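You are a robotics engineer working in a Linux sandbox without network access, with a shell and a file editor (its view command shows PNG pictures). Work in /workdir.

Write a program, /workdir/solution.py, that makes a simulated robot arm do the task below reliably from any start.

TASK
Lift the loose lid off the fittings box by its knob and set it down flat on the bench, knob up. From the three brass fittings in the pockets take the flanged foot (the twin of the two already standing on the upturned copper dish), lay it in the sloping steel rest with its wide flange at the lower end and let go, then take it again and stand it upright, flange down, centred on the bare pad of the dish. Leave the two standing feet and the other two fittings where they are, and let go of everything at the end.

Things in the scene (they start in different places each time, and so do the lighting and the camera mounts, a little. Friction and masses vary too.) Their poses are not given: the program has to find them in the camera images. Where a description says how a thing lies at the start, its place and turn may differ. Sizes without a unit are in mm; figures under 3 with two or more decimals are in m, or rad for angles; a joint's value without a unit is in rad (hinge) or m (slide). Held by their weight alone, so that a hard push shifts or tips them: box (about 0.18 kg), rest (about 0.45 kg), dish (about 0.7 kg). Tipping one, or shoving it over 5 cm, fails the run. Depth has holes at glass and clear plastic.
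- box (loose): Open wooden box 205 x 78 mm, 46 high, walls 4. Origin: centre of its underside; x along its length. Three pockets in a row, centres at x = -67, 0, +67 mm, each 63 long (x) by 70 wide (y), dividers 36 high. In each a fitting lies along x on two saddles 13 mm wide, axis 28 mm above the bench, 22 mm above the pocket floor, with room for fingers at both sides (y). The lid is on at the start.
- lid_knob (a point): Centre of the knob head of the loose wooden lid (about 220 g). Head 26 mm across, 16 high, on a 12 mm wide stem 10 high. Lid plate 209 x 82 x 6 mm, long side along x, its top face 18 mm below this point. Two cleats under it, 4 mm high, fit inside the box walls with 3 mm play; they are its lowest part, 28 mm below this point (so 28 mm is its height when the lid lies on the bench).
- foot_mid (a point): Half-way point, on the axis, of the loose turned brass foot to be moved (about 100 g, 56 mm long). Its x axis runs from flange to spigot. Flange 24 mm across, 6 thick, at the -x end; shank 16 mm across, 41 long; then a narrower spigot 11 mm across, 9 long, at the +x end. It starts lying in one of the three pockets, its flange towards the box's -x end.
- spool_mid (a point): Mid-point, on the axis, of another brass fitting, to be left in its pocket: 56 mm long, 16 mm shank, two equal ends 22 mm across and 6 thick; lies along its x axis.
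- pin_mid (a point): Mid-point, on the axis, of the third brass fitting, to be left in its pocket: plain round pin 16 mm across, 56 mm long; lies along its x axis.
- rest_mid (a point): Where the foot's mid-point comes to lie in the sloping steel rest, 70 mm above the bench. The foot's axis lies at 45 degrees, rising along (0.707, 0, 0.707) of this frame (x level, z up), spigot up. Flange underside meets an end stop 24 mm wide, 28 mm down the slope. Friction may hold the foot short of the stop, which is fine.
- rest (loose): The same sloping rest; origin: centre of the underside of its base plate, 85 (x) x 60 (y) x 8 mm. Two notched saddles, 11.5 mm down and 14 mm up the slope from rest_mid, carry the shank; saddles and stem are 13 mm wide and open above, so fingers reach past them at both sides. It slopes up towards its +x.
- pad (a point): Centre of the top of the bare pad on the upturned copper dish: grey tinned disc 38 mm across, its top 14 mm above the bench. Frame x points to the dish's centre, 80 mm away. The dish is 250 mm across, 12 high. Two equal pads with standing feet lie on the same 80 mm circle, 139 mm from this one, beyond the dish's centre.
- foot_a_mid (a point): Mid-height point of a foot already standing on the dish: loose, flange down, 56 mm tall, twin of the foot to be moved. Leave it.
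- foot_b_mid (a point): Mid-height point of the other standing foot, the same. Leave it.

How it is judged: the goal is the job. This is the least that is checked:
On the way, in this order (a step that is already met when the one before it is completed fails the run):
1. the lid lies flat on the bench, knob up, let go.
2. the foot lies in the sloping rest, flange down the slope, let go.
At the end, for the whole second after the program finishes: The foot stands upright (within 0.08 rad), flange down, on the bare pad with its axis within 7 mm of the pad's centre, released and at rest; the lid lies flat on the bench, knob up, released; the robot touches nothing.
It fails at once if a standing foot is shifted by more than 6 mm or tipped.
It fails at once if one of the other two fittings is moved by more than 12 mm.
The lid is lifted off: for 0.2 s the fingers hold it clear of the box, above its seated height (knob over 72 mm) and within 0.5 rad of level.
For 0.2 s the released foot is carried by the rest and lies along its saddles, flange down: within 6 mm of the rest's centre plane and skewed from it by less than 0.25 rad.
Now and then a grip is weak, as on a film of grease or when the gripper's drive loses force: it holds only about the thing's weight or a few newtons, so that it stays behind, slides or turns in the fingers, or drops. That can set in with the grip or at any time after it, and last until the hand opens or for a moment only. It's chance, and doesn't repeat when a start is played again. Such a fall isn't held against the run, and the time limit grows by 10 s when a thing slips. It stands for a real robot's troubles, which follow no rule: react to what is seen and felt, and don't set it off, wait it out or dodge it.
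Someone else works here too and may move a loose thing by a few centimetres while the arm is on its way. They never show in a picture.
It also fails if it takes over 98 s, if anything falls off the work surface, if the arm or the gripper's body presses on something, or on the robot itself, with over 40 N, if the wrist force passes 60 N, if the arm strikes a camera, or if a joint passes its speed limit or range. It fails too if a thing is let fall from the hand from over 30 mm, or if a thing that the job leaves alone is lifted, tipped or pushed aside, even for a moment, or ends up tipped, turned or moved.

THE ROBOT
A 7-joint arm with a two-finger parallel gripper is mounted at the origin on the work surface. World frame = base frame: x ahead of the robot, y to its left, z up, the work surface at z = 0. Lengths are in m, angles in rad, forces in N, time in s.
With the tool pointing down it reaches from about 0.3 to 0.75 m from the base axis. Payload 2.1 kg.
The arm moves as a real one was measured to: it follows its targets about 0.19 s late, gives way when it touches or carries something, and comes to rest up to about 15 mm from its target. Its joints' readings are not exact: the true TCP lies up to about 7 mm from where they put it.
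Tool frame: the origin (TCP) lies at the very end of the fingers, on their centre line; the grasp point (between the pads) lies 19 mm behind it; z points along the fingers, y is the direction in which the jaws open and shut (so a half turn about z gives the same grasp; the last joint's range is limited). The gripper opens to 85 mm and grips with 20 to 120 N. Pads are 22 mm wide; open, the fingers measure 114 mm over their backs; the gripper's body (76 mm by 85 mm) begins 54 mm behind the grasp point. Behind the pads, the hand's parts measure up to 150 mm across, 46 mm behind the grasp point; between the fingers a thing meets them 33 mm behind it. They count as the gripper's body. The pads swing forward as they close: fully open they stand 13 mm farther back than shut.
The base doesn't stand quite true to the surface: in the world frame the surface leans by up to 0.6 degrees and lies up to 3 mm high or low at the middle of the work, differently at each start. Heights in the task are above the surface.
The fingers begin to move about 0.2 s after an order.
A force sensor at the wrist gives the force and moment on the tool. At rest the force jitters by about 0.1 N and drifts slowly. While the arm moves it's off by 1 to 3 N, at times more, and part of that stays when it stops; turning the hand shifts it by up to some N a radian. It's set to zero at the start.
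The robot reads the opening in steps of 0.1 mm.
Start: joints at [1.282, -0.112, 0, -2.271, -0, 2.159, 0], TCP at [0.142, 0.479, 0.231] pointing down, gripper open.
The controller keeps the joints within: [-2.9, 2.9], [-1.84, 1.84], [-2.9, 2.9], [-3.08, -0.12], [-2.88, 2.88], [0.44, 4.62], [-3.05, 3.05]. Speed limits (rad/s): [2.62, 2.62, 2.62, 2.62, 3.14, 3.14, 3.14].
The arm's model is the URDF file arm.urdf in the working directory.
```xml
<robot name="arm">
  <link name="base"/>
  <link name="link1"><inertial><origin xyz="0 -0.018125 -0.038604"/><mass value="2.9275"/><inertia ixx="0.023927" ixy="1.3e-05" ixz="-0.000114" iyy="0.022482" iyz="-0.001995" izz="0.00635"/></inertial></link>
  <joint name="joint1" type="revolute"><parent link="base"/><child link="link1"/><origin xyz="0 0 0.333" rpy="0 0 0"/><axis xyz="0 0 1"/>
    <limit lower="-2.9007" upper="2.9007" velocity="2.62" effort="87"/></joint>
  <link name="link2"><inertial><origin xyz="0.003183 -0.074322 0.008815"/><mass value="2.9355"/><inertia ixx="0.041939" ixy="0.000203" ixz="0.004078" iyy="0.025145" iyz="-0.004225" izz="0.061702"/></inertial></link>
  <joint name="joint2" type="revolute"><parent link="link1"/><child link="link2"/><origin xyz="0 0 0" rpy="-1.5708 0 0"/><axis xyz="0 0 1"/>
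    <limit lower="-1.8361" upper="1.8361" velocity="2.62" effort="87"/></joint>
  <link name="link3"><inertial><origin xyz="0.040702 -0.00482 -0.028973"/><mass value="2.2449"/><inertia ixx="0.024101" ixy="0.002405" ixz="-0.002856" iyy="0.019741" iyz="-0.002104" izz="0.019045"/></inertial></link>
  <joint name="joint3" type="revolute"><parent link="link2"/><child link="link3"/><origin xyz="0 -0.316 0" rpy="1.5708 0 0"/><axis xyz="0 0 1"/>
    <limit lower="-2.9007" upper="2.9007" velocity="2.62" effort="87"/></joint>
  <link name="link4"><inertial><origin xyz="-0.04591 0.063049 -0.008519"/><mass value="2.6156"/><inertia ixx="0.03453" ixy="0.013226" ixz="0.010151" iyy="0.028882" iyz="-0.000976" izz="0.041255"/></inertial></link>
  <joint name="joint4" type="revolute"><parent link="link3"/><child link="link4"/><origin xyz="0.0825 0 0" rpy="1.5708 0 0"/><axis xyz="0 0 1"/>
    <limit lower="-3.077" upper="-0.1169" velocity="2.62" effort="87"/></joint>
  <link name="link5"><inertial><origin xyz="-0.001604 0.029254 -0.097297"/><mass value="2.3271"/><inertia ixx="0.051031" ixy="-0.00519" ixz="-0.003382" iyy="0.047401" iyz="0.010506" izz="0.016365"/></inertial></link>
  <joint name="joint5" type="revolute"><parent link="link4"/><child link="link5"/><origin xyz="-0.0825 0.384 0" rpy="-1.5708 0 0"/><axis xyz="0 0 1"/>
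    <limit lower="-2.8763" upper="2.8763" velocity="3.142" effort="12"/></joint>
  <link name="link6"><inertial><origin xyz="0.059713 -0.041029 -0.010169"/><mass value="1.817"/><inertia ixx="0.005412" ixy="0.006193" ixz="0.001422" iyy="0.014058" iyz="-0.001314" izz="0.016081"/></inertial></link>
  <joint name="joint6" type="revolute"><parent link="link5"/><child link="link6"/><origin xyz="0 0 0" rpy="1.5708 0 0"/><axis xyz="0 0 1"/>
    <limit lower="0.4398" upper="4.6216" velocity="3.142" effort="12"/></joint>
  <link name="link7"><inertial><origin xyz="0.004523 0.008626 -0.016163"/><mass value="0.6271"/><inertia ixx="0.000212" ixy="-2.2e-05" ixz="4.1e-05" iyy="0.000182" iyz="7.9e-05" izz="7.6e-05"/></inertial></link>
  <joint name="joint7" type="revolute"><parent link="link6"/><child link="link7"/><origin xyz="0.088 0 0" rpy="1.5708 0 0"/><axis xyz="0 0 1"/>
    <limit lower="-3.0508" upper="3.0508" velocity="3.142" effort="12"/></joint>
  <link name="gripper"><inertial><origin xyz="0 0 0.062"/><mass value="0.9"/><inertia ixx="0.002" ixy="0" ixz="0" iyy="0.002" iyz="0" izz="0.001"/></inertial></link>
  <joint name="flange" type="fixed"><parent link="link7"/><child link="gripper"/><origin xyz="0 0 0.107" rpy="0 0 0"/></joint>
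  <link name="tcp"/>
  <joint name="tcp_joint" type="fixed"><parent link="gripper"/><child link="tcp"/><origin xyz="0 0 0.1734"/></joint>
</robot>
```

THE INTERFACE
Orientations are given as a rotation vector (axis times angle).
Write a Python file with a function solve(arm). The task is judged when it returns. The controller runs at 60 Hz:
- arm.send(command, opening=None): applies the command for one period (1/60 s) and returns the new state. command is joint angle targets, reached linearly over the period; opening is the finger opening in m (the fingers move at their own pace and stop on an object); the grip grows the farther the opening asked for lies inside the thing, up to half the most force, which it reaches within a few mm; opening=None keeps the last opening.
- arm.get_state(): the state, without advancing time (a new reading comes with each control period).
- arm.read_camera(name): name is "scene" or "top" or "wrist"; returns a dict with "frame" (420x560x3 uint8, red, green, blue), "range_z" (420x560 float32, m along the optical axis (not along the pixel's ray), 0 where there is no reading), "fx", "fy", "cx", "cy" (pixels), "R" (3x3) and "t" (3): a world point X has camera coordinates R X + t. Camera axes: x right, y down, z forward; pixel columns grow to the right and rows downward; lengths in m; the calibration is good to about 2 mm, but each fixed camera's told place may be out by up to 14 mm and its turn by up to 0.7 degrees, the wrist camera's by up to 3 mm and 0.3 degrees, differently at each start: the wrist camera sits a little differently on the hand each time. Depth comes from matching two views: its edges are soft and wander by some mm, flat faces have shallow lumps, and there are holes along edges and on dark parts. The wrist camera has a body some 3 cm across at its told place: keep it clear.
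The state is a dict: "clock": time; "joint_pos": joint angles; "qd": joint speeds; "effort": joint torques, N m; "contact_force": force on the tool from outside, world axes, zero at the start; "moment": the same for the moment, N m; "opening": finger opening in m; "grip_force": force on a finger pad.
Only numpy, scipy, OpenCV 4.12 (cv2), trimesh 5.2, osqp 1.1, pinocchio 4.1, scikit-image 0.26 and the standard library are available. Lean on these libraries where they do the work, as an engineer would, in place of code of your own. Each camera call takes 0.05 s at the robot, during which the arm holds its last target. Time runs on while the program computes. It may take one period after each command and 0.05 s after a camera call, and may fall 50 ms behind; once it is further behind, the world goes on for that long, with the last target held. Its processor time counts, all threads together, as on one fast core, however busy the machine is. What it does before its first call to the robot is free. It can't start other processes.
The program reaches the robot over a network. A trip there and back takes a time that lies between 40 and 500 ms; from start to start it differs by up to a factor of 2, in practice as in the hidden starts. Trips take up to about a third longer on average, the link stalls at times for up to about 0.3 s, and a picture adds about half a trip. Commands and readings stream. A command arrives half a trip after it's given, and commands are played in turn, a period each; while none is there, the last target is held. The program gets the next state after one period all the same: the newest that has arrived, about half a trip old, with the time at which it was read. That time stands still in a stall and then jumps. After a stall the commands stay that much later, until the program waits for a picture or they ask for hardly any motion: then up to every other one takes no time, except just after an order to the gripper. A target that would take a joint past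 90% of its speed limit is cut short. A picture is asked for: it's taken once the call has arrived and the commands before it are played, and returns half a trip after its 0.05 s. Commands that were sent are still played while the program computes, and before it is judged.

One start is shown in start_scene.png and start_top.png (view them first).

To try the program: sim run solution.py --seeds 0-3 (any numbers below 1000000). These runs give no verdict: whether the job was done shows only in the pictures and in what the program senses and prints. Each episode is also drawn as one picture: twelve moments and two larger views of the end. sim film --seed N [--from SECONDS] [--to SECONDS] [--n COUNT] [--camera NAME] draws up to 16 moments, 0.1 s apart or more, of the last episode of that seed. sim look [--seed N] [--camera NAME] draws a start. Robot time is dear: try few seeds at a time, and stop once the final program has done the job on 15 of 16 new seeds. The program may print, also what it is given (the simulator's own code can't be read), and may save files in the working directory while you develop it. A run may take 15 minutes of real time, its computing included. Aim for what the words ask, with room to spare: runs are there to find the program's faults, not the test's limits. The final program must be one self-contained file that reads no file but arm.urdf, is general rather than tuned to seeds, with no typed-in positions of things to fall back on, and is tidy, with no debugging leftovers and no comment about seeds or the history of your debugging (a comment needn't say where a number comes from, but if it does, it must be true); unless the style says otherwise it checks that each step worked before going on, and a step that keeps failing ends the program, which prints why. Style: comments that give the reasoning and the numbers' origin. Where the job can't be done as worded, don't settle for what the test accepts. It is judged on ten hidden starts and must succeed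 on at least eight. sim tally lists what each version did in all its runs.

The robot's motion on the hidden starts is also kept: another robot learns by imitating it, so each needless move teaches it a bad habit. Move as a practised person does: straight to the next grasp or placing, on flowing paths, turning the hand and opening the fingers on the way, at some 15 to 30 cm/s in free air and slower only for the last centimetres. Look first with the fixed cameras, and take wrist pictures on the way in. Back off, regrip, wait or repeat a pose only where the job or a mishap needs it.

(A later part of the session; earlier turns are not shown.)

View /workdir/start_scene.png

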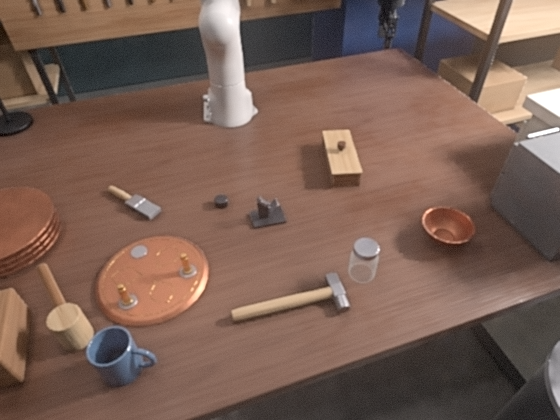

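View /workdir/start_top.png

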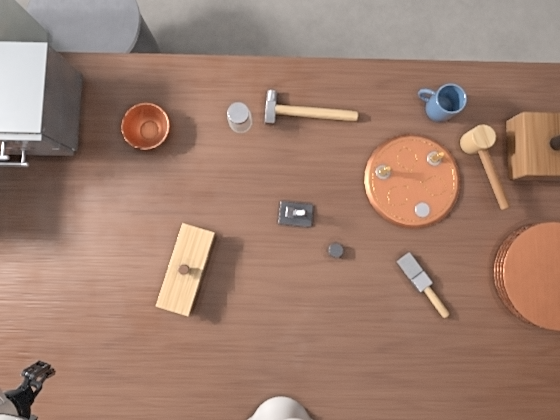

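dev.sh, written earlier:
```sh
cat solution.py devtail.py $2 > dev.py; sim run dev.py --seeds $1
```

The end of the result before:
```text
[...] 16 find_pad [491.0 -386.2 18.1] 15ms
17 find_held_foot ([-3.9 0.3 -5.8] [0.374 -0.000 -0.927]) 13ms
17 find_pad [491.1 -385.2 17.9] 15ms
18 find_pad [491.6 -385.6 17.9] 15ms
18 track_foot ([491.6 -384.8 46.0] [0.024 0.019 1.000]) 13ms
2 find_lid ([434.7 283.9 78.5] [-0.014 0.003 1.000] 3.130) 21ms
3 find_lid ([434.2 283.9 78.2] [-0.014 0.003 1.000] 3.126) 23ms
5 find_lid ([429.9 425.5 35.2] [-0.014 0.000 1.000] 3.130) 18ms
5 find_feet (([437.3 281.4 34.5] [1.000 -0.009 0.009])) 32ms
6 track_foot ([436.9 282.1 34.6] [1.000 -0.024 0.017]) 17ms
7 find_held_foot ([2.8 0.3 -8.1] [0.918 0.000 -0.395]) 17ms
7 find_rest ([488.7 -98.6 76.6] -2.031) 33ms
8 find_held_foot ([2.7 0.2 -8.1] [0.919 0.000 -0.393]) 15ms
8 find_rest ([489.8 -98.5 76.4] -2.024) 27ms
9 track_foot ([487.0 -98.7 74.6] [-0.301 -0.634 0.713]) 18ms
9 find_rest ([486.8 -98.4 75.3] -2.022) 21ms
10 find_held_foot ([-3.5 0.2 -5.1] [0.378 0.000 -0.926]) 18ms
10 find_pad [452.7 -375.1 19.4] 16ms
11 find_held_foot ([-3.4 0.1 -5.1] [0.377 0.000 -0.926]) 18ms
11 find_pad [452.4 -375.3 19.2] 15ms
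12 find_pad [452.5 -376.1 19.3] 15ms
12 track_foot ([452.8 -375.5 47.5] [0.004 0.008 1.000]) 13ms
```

```bash
cd /workdir; sh dev.sh 2-7 > out.txt; cat out.txt | cut -c1-130
```

```text
seed 2: ran (27.98 s, 0.11 s of it while the program computed)
  peaks (forces smoothed over 0.04 s; joint_speed as a share of its limit): {'wrist_N': 4.3, 'joint_speed': 0.48}; upsets: ['rest 
  printed:
    survey ([613.1 318.5 70.0] 3.003 ([581.2 -71.3 70.0] -1.866) [621.5 -302.6 14.0]) shift [-1.5 -0.7 -0.3]
    id 613_318
    2.6 p2 find_lid ([605.3 319.6 77.8] [-0.016 -0.003 1.000] 3.023)
    3.3 p3 find_lid ([605.4 318.6 77.2] [-0.016 -0.001 1.000] 3.024)
    4.5    arrive 1.15s err [-1.4 -1.4 2.9] open 60.0 grip 0 pitch 0.00 True
    5.2    grip 0.67s err [-0.7 -1.1 -1.5] open 23.6 grip 59 pitch 0.00 None
    8.1    arrive 0.90s err [-0.9 -1.8 3.0] open 23.6 grip 59 pitch 0.00 True
    8.5    release 0.38s err [0.1 -0.8 0.9] open 32.0 grip 0 pitch 0.00 None
    9.8 p5 find_lid ([490.7 470.6 33.0] [-0.019 -0.005 1.000] 3.021)
    9.8 p5 find_feet (([539.9 325.9 32.8] [0.992 -0.128 0.008]))
    11.0 p6 track_foot ([539.8 326.6 32.7] [0.993 -0.119 0.009])
    12.3    arrive 1.32s err [2.0 -0.9 2.2] open 30.0 grip 0 pitch -0.39 True
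    12.9    grip 0.54s err [0.5 -0.6 -0.8] open 13.6 grip 59 pitch -0.39 None
    15.1 p7 find_held_foot ([4.0 -0.0 -8.7] [0.915 -0.000 -0.404])
    15.1 p7 find_rest None
    15.8 p8 find_held_foot ([3.5 -0.1 -8.6] [0.914 0.000 -0.406])
    15.8 p8 find_rest ([591.9 -84.3 74.9] -1.893)
    17.0 p9 find_held_foot ([3.4 0.1 -8.5] [0.917 0.000 -0.400])
    17.0 p9 find_rest ([591.3 -84.2 74.5] -1.891)
    18.3    arrive 1.27s err [-0.3 1.1 2.7] open 13.6 grip 59 pitch 0.37 True
    18.7    release 0.38s err [-0.6 0.1 -0.8] open 21.9 grip 0 pitch 0.37 None
    19.7 p10 track_foot ([588.9 -84.4 72.3] [-0.238 -0.664 0.708])
    19.7 p10 find_rest ([588.7 -84.4 73.3] -1.891)
    20.9    arrive 1.25s err [-0.9 -1.5 2.6] open 30.0 grip 0 pitch -0.39 True
    21.5    grip 0.53s err [-0.5 -0.3 -1.0] open 13.9 grip 59 pitch -0.39 None
    23.0 p11 find_held_foot ([-3.7 -0.0 -5.0] [0.380 -0.000 -0.925])
    23.0 p11 find_pad [618.4 -311.2 18.0]
    23.9 p12 find_held_foot ([-3.8 0.2 -5.0] [0.377 -0.000 -0.926])
    23.9 p12 find_pad [618.1 -310.1 17.5]
    25.1    arrive 1.20s err [-0.9 0.8 2.4] open 13.9 grip 58 pitch 0.39 True
    25.5    release 0.42s err [0.0 0.2 0.9] open 23.4 grip 0 pitch 0.39 None
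    26.1 p13 find_pad [618.1 -311.0 17.6]
    26.1 p13 track_foot ([618.3 -309.7 45.3] [-0.008 -0.005 1.000])
    done: the lid lies on the bench and the foot stands on the pad
seed 3: ran (26.12 s, 0.11 s of it while the program computed)
  peaks (forces smoothed over 0.04 s; joint_speed as a share of its limit): {'wrist_N': 7.91, 'joint_speed': 0.57}; upsets: ['rest
  printed:
    survey ([407.1 292.8 70.0] 0.049 ([622.5 86.1 70.0] -0.993) [396.1 -280.3 14.0]) shift [0.9 -0.8 2.9]
    id 407_292
    1.9 p2 find_lid ([410.7 305.4 69.8] [-0.026 0.003 1.000] 0.057)
    2.7 p3 find_lid ([409.7 304.4 69.2] [-0.025 0.001 1.000] 0.055)
    3.8    arrive 1.11s err [-1.1 -1.6 2.8] open 60.0 grip 0 pitch 0.00 True
    4.4    grip 0.62s err [-0.5 -1.3 -0.7] open 23.8 grip 59 pitch 0.00 None
    7.3    arrive 0.98s err [0.1 -0.1 2.9] open 23.5 grip 59 pitch -0.00 True
    7.7    release 0.42s err [1.4 0.5 2.8] open 31.9 grip 0 pitch -0.00 None
    8.9 p5 find_lid ([350.4 160.4 24.9] [-0.025 -0.001 1.000] 0.053)
    8.9 p5 find_feet ()
    9.6 p6 find_feet (([480.5 305.4 27.2] [0.998 0.062 0.031]))
    10.6 p7 track_foot ([479.4 304.1 26.8] [0.998 0.054 0.032])
    11.9    arrive 1.26s err [2.0 -0.6 2.4] open 30.0 grip 0 pitch -0.38 True
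    12.4    grip 0.50s err [0.7 -0.6 -0.9] open 13.7 grip 60 pitch -0.38 None
    14.1 p8 find_held_foot ([1.8 0.1 -7.7] [0.919 -0.000 -0.395])
    14.1 p8 find_rest ([613.7 112.7 72.4] -0.900)
    14.9 p9 find_held_foot ([1.6 0.0 -7.7] [0.920 -0.000 -0.391])
    14.9 p9 find_rest ([612.7 112.7 72.1] -0.890)
    16.1    arrive 1.19s err [-1.3 -0.6 -0.0] open 13.7 grip 59 pitch 0.38 True
    16.5    release 0.38s err [0.2 0.4 0.2] open 24.5 grip 0 pitch 0.38 None
    17.5 p10 track_foot ([611.0 110.8 70.0] [0.420 -0.543 0.727])
    17.5 p10 find_rest ([611.3 110.9 70.7] -0.889)
    18.6    arrive 1.08s err [-0.1 -0.9 3.0] open 30.0 grip 0 pitch -0.38 True
    19.1    grip 0.49s err [-0.3 -0.6 0.7] open 13.9 grip 59 pitch -0.38 None
    21.4 p11 find_held_foot ([-2.8 0.1 -3.6] [0.375 -0.000 -0.927])
    21.4 p11 find_pad [401.2 -280.5 12.2]
    22.2 p12 find_held_foot ([-2.7 0.0 -3.7] [0.372 0.000 -0.928])
    22.2 p12 find_pad [399.4 -279.1 11.0]
    23.4    arrive 1.12s err [-0.6 0.4 3.0] open 14.7 grip 34 pitch 0.38 True
    23.7    release 0.35s err [0.9 -0.4 0.6] open 23.0 grip 0 pitch 0.38 None
    24.4 p13 find_pad [399.8 -279.3 10.8]
    24.4 p13 track_foot ([399.9 -279.4 39.0] [-0.010 0.019 1.000])
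    done: the lid lies on the bench and the foot stands on the pad
seed 4: ran (30.68 s, 0.16 s of it while the program computed)
  peaks (forces smoothed over 0.04 s; joint_speed as a share of its limit): {'wrist_N': 4.67, 'joint_speed': 0.55}
  printed:
    survey ([540.1 395.3 70.0] 3.028 ([640.7 -5.9 70.0] -1.177) [485.0 -300.7 14.0]) shift [1.1 -0.9 -1.7]
    id 540_395
    2.2 p2 find_lid ([549.0 388.6 77.9] [-0.011 0.007 1.000] 3.027)
    2.9 p3 find_lid ([549.2 387.5 77.2] [-0.012 0.006 1.000] 3.026)
    4.2    arrive 1.27s err [-1.2 -1.9 -2.0] open 60.0 grip 0 pitch 0.00 True
    5.0    grip 0.78s err [-0.5 -1.0 -1.5] open 23.8 grip 59 pitch 0.00 None
    7.9    arrive 0.91s err [-1.0 -1.5 2.5] open 23.8 grip 59 pitch -0.00 True
    8.3    release 0.37s err [0.6 -0.5 0.3] open 34.6 grip 0 pitch -0.00 None
    9.5 p5 find_lid ([426.6 260.5 33.5] [-0.011 0.004 1.000] 3.032)
    9.5 p5 find_feet ()
    10.1 p6 find_feet (([550.9 384.3 32.8] [0.994 -0.109 0.011]) ([619.4 376.3 34.2] [0.995 -0.088 0.056]))
    11.1 p7 track_foot ([550.5 385.0 33.4] [0.994 -0.112 0.013])
    12.3    arrive 1.25s err [2.2 -0.7 2.0] open 30.0 grip 0 pitch -0.39 True
    12.8    grip 0.50s err [0.8 0.1 -1.3] open 13.6 grip 60 pitch -0.39 None
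    15.2 p8 find_held_foot ([2.3 0.2 -8.5] [0.920 -0.000 -0.391])
    15.2 p8 find_rest ([650.0 -12.3 78.4] -1.285)
    15.9 p9 find_held_foot ([2.4 0.2 -8.5] [0.921 0.000 -0.391])
    15.9 p9 find_rest ([648.8 -13.0 77.8] -1.282)
    17.0    arrive 1.09s err [-0.8 0.6 2.6] open 13.6 grip 60 pitch 0.38 True
    17.3    release 0.36s err [-0.5 -0.0 -0.4] open 21.9 grip 0 pitch 0.38 None
    18.4 p10 track_foot ([646.4 -15.4 75.6] [0.190 -0.659 0.728])
    18.4 p10 find_rest ([646.0 -15.7 76.4] -1.300)
    19.4    arrive 1.02s err [0.6 -0.9 2.4] open 30.0 grip 0 pitch -0.38 True
    19.9    grip 0.51s err [-0.0 -0.4 -1.2] open 13.9 grip 59 pitch -0.38 None
    foot: it slipped out of the fingers
    21.1    release 0.40s err [23.0 23.9 -0.6] open 14.6 grip 0 pitch -0.15 None
    21.6 p11 find_feet (([645.2 -15.9 75.0] [0.191 -0.659 0.728]))
    21.6 p11 find_rest ([645.4 -15.6 75.9] -1.276)
    22.4 p12 track_foot ([646.2 -16.6 74.9] [0.198 -0.659 0.725])
    23.6    arrive 1.23s err [-0.7 -1.3 2.2] open 30.0 grip 0 pitch -0.38 True
    24.1    grip 0.49s err [0.1 -0.2 -1.0] open 13.9 grip 59 pitch -0.38 None
    26.1 p13 find_held_foot ([-3.2 0.0 -4.4] [0.304 0.000 -0.953])
    26.1 p13 find_pad [501.0 -314.3 22.9]
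    26.8 p14 find_held_foot ([-3.1 -0.1 -4.3] [0.300 0.000 -0.954])
    26.8 p14 find_pad [499.7 -313.2 22.0]
    27.9    arrive 1.12s err [-0.6 0.4 2.7] open 13.8 grip 60 pitch 0.30 True
    28.2    release 0.36s err [0.2 -0.0 1.0] open 23.4 grip 0 pitch 0.30 None
    28.9 p15 find_pad [500.3 -313.8 22.1]
    28.9 p15 track_foot ([499.6 -312.9 50.2] [0.014 0.018 1.000])
    done: the lid lies on the bench and the foot stands on the pad
seed 5: stopped at 82.28 s: the program stopped with an error, or used up its computing time (82.28 s, 0.27 s of it while the prog
  peaks (forces smoothed over 0.04 s; joint_speed as a share of its limit): {'wrist_N': 5.36, 'joint_speed': 0.58}
  printed:
    Traceback (most recent call last):
      File "/workdir/dev.py", line 1156, in solve
        pickle.dump((a.log,a.pics,a.calls),open(f'data/r{a.id}.pkl','wb'))
        ~~~~~~~~~~~^^^^^^^^^^^^^^^^^^^^^^^^^^^^^^^^^^^^^^^^^^^^^^^^^^^^^^^
    OSError: [Errno 27] File too large
    survey ([451.0 290.5 70.0] 3.087 ([582.6 14.6 70.0] -1.871) [575.5 -337.5 14.0]) shift [2.8 -0.3 -1.3]
    id 451_290
    2.0 p2 find_lid ([453.0 292.4 76.9] [-0.014 -0.005 1.000] 3.124)
    2.7 p3 find_lid ([452.2 291.3 76.3] [-0.013 -0.005 1.000] 3.131)
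    3.8    arrive 1.12s err [-1.1 -1.6 0.5] open 60.0 grip 0 pitch 0.00 True
    4.4    grip 0.63s err [-0.5 -1.2 -0.8] open 23.6 grip 60 pitch 0.00 None
    7.2    arrive 0.88s err [-0.8 -1.7 2.8] open 23.6 grip 59 pitch 0.00 True
    7.5    release 0.33s err [-0.1 -0.9 0.7] open 33.2 grip 0 pitch 0.00 None
    8.6 p5 find_lid ([447.7 433.1 34.6] [-0.014 -0.006 1.000] 3.136)
    8.6 p5 find_feet (([386.8 290.8 32.5] [-0.997 0.063 0.040]) ([523.0 288.6 33.9] [1.000 -0.025 0.009]))
    11.8 p6 track_foot None
    11.8 p6 find_feet ()
    foot: it is no longer in sight
    12.0    release 0.16s err [-4.4 -3.7 14.8] open 30.0 grip 0 pitch -0.37 None
    12.8 p7 find_feet ()
    13.6 p8 find_feet ()
    14.7 p11 find_feet (([391.1 296.0 35.1] [-0.999 -0.010 0.040]))
    15.7 p12 track_foot None
    15.7 p12 find_feet ()
    foot: it is no longer in sight
    15.9    release 0.27s err [-5.4 -3.9 13.4] open 30.0 grip 0 pitch -0.37 None
    16.8 p13 find_feet ()
    17.6 p14 find_feet ()
    18.6 p17 find_feet ()
    19.4 p18 find_feet (([523.5 294.4 36.3] [1.000 -0.004 0.016]))
    22.8 p19 track_foot ([521.5 286.2 33.0] [1.000 -0.009 0.023])
    24.8    arrive 1.99s err [1.4 -0.1 -1.8] open 30.0 grip 0 pitch -0.38 True
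    25.3    grip 0.47s err [0.8 0.5 0.9] open 13.4 grip 59 pitch -0.38 None
    27.5 p20 find_held_foot ([2.9 -0.1 -6.3] [0.921 -0.000 -0.391])
    27.5 p20 find_rest ([604.6 26.8 75.4] -0.017)
    29.6 p21 find_held_foot ([2.8 -0.0 -6.4] [0.921 -0.000 -0.390])
    29.6 p21 find_rest ([589.2 13.0 74.6] 1.260)
    31.1 p22 find_held_foot ([2.8 -0.1 -6.4] [0.921 0.000 -0.390])
    31.1 p22 find_rest ([589.2 6.9 72.8] 1.306)
    31.6 p23 find_held_foot ([2.5 -0.2 -6.2] [0.924 0.000 -0.383])
    31.6 p23 find_rest ([591.7 11.7 72.8] 1.293)
    33.5    arrive 1.88s err [0.7 -4.2 2.5] open 13.4 grip 60 pitch 0.39 True
    33.8    release 0.33s err [0.1 -2.4 0.6] open 23.0 grip 0 pitch 0.39 None
    34.8 p24 track_foot None
    35.6 p25 find_feet (([573.0 -66.6 14.0] [-0.285 -0.954 -0.092]))
    39.0 p26 track_foot ([567.4 -66.8 11.5] [-0.282 -0.955 -0.094])
    40.3    arrive 1.26s err [-1.1 -1.1 2.7] open 26.0 grip 0 pitch -0.44 True
    40.7    grip 0.45s err [-1.2 0.1 -0.7] open 13.3 grip 60 pitch -0.44 None
    43.9 p27 find_held_foot ([8.1 0.1 -7.2] [0.942 0.000 -0.336])
    43.9 p27 find_rest ([598.6 36.9 73.3] 1.321)
    44.8 p28 find_held_foot ([7.8 -0.1 -7.1] [0.941 0.000 -0.340])
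    44.8 p28 find_rest ([598.9 37.1 73.2] 1.324)
    45.7    arrive 0.89s err [-0.2 -7.4 10.0] open 13.3 grip 60 pitch 0.44 False
    foot: it met the rest too early, aiming again
    46.0 p29 find_held_foot ([7.8 0.1 -7.1] [0.941 0.000 -0.339])
    46.0 p29 find_rest ([599.2 35.3 73.3] 1.329)
    47.6    arrive 1.64s err [0.9 -2.6 3.4] open 13.3 grip 60 pitch 0.44 False
    48.0    release 0.33s err [-0.4 0.5 0.8] open 22.9 grip 0 pitch 0.44 None
    49.1 p30 track_foot None
    49.8 p31 find_feet (([585.4 -41.2 14.5] [-0.218 -0.972 -0.089]))
    53.2 p32 track_foot ([580.2 -41.8 11.7] [-0.188 -0.978 -0.094])
    54.5    arrive 1.27s err [-0.9 -1.1 2.7] open 26.0 grip 0 pitch -0.44 True
    55.1    grip 0.57s err [0.4 -0.5 -0.2] open 13.3 grip 59 pitch -0.44 None
    58.2 p33 find_held_foot ([8.2 0.0 -7.1] [0.941 0.000 -0.339])
    58.2 p33 find_rest None
    58.9 p34 find_held_foot ([8.2 -0.1 -7.0] [0.941 0.000 -0.338])
    58.9 p34 find_rest ([607.3 60.0 73.6] 1.325)
    60.0 p35 find_held_foot ([8.1 -0.1 -6.9] [0.941 0.000 -0.338])
    60.0 p35 find_rest ([606.8 60.1 73.6] 1.338)
    60.3    arrive 0.25s err [-5.3 -12.3 21.2] open 13.3 grip 60 pitch 0.44 False
    foot: it met the rest too early, aiming again
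    60.7 p36 find_held_foot ([8.0 -0.1 -6.9] [0.940 0.000 -0.341])
    60.7 p36 find_rest ([608.2 65.5 73.6] 1.346)
    61.5    arrive 0.81s err [-1.2 -11.2 14.2] open 13.3 grip 60 pitch 0.44 False
    foot: it met the rest too early, aiming again
    61.9 p37 find_held_foot ([8.0 -0.0 -7.0] [0.941 0.000 -0.338])
    61.9 p37 find_rest ([609.7 66.6 73.7] 1.353)
    62.9    arrive 1.02s err [0.2 -4.5 7.6] open 13.3 grip 60 pitch 0.44 False
    foot: it met the rest too early, aiming again
    63.3 p38 find_held_foot ([8.0 -0.1 -6.9] [0.941 0.000 -0.339])
    63.3 p38 find_rest ([611.1 67.5 73.7] 1.369)
    65.0    arrive 1.73s err [0.4 -2.5 3.3] open 13.3 grip 60 pitch 0.44 False
    65.3    release 0.33s err [-0.2 0.3 0.8] open 22.9 grip 0 pitch 0.44 None
    66.4 p39 track_foot None
    67.2 p40 find_feet (([595.5 -10.7 14.8] [-0.252 -0.962 -0.106]))
    70.7 p41 track_foot ([590.1 -11.4 12.1] [-0.255 -0.963 -0.092])
    72.0    arrive 1.29s err [-0.4 -0.8 2.1] open 26.0 grip 0 pitch -0.44 True
    72.4    grip 0.45s err [0.3 -0.4 -0.3] open 13.3 grip 59 pitch -0.44 None
    75.6 p42 find_held_foot ([8.2 -0.0 -7.1] [0.941 0.000 -0.338])
    75.6 p42 find_rest ([613.9 80.0 73.9] 1.288)
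    76.4 p43 find_held_foot ([8.1 -0.2 -7.0] [0.941 0.000 -0.340])
    76.4 p43 find_rest ([617.4 92.2 73.8] 1.378)
    76.9 p44 find_held_foot ([7.6 0.1 -6.9] [0.942 -0.000 -0.336])
    76.9 p44 find_rest ([615.9 84.2 74.0] 1.389)
    77.4 p45 find_held_foot ([7.9 0.0 -7.1] [0.942 0.000 -0.336])
    77.4 p45 find_rest ([618.1 92.8 73.9] 1.395)
    77.8 p46 find_held_foot ([7.8 -0.1 -7.0] [0.942 -0.000 -0.335])
    77.8 p46 find_rest ([617.7 90.3 73.9] 1.403)
    78.5    arrive 0.64s err [-0.4 -6.9 14.6] open 13.3 grip 60 pitch 0.44 False
    foot: it met the rest too early, aiming again
    78.8 p47 find_held_foot ([7.8 -0.2 -6.9] [0.942 -0.000 -0.334])
    78.8 p47 find_rest ([619.5 94.1 73.9] 1.421)
    80.7    arrive 1.93s err [0.8 -1.9 2.9] open 13.3 grip 60 pitch 0.44 True
    81.0    release 0.33s err [0.4 -1.2 2.1] open 22.9 grip 0 pitch 0.44 None
    82.1 p48 track_foot None
    stopped: the foot couldn't be stood on the pad
seed 6: stopped at 23.34 s: the force at the wrist passed 60 N (23.34 s, 0.25 s of it while the program computed)
  peaks (forces smoothed over 0.04 s; joint_speed as a share of its limit): {'wrist_N': 61.29, 'joint_speed': 0.59}
  printed:
    survey ([618.7 214.3 70.0] 2.862 ([628.3 -76.0 70.0] -1.825) [460.8 -358.4 14.0]) shift [0.6 -0.1 2.3]
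    id 618_214
    2.6 p2 find_lid ([625.5 216.3 78.2] [-0.006 0.012 1.000] 2.842)
    3.3 p3 find_lid ([625.3 215.3 77.5] [-0.008 0.010 1.000] 2.848)
    4.4    arrive 1.11s err [-1.5 -1.1 2.3] open 60.0 grip 0 pitch 0.00 True
    5.1    grip 0.62s err [-0.8 -0.8 -1.5] open 23.6 grip 59 pitch 0.00 None
    7.9    arrive 0.93s err [-0.4 -0.6 3.0] open 23.6 grip 59 pitch -0.00 True
    8.3    release 0.35s err [1.0 -0.2 1.0] open 33.3 grip 0 pitch -0.00 None
    9.6 p5 find_lid ([473.5 118.1 34.1] [-0.007 0.006 1.000] 2.846)
    9.6 p5 find_feet (([549.3 195.7 44.5] [0.967 -0.244 0.067]))
    10.7 p6 track_foot ([549.2 192.7 47.7] [0.960 -0.270 0.070])
    11.9    arrive 1.14s err [2.7 -0.4 1.9] open 30.0 grip 0 pitch -0.36 True
    12.4    grip 0.57s err [1.5 0.8 -1.5] open 2.0 grip 61 pitch -0.36 None
    foot: the fingers closed to 2 mm
    12.8    release 0.35s err [1.2 0.7 -1.7] open 11.7 grip 0 pitch -0.36 None
    13.7 p7 find_feet ()
    14.6 p8 find_feet (([627.7 206.7 34.6] [-0.950 0.309 0.052]) ([689.4 188.7 35.0] [0.968 -0.251 0.016]))
    18.4 p9 track_foot None
    18.4 p9 find_feet (([684.0 229.9 46.6] [0.990 -0.131 0.046]) ([688.5 193.9 35.1] [0.964 -0.265 0.012]))
    21.6 p10 track_foot ([685.9 230.9 46.3] [0.964 -0.214 0.158])
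    23.1    arrive 1.42s err [-9.5 -5.1 -3.1] open 30.1 grip 41 pitch -0.31 False
    foot: the fingers met something on the way to it
    23.1    release 0.02s err [0.1 -0.1 0.6] open 30.0 grip 12 pitch -0.31 None
seed 7: ran (26.98 s, 0.13 s of it while the program computed)
  peaks (forces smoothed over 0.04 s; joint_speed as a share of its limit): {'wrist_N': 5.16, 'joint_speed': 0.58}
  printed:
    survey ([471.5 246.8 70.0] 3.021 ([574.7 128.5 70.0] -1.502) [512.8 -200.5 14.0]) shift [0.7 -1.7 1.1]
    id 471_246
    2.1 p2 find_lid ([475.4 250.5 77.7] [-0.021 -0.006 1.000] 3.064)
    2.8 p3 find_lid ([475.1 249.1 76.9] [-0.021 -0.003 1.000] 3.063)
    3.9    arrive 1.08s err [-1.3 -1.4 2.6] open 60.0 grip 0 pitch 0.00 True
    4.5    grip 0.62s err [-0.6 -1.2 -0.9] open 23.6 grip 59 pitch 0.00 None
    7.3    arrive 0.90s err [-0.7 -1.5 2.9] open 23.6 grip 59 pitch 0.00 True
    7.7    release 0.35s err [-0.1 -0.9 0.9] open 33.3 grip 0 pitch 0.00 None
    8.7 p5 find_lid ([518.4 382.3 35.8] [-0.022 -0.007 1.000] 3.062)
    8.7 p5 find_feet (([477.6 246.7 33.1] [0.997 -0.081 0.016]))
    9.6 p6 track_foot ([475.8 246.9 33.1] [0.997 -0.070 0.033])
    10.9    arrive 1.24s err [1.7 -0.6 2.0] open 30.0 grip 0 pitch -0.38 True
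    11.4    grip 0.48s err [0.6 0.1 -0.8] open 13.6 grip 60 pitch -0.38 None
    13.2 p7 find_held_foot ([2.6 0.3 -8.4] [0.920 0.000 -0.391])
    13.2 p7 find_rest ([577.6 145.4 77.9] -0.419)
    14.9 p8 find_held_foot ([2.9 0.0 -8.6] [0.921 -0.000 -0.390])
    14.9 p8 find_rest ([576.8 128.3 77.4] -1.549)
    16.4 p9 find_held_foot ([3.1 0.1 -8.5] [0.920 -0.000 -0.392])
    16.4 p9 find_rest ([578.0 126.9 77.6] -1.549)
    17.6    arrive 1.23s err [-1.3 -0.6 -0.4] open 13.6 grip 60 pitch 0.38 True
    18.0    release 0.35s err [-0.9 -0.0 -0.8] open 23.2 grip 0 pitch 0.38 None
    19.0 p10 track_foot ([575.9 126.0 75.3] [-0.009 -0.696 0.718])
    19.0 p10 find_rest ([575.8 126.2 76.1] -1.539)
    20.0    arrive 0.98s err [-0.2 -1.4 2.4] open 30.0 grip 0 pitch -0.38 True
    20.5    grip 0.48s err [-0.2 -0.5 -1.1] open 13.9 grip 59 pitch -0.38 None
    22.5 p11 find_held_foot ([-4.1 0.2 -4.9] [0.383 -0.000 -0.924])
    22.5 p11 find_pad [515.9 -206.4 18.2]
    23.2 p12 find_held_foot ([-4.0 0.3 -5.0] [0.382 0.000 -0.924])
    23.2 p12 find_pad [514.1 -204.9 17.8]
    24.3    arrive 1.06s err [-0.0 0.0 2.7] open 13.9 grip 58 pitch 0.39 True
    24.6    release 0.35s err [0.0 0.1 0.4] open 23.4 grip 0 pitch 0.39 None
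    25.3 p13 find_pad [514.4 -205.1 17.7]
    25.3 p13 track_foot ([513.9 -204.9 45.9] [-0.003 0.003 1.000])
    done: the lid lies on the bench and the foot stands on the pad
seed 2 drawn, picture: /workdir/pics/film_13_2.png
seed 3 drawn, picture: /workdir/pics/film_13_3.png
seed 4 drawn, picture: /workdir/pics/film_13_4.png
seed 5 drawn, picture: /workdir/pics/film_13_5.png
seed 6 drawn, picture: /workdir/pics/film_13_6.png
seed 7 drawn, picture: /workdir/pics/film_13_7.png
6 run
```

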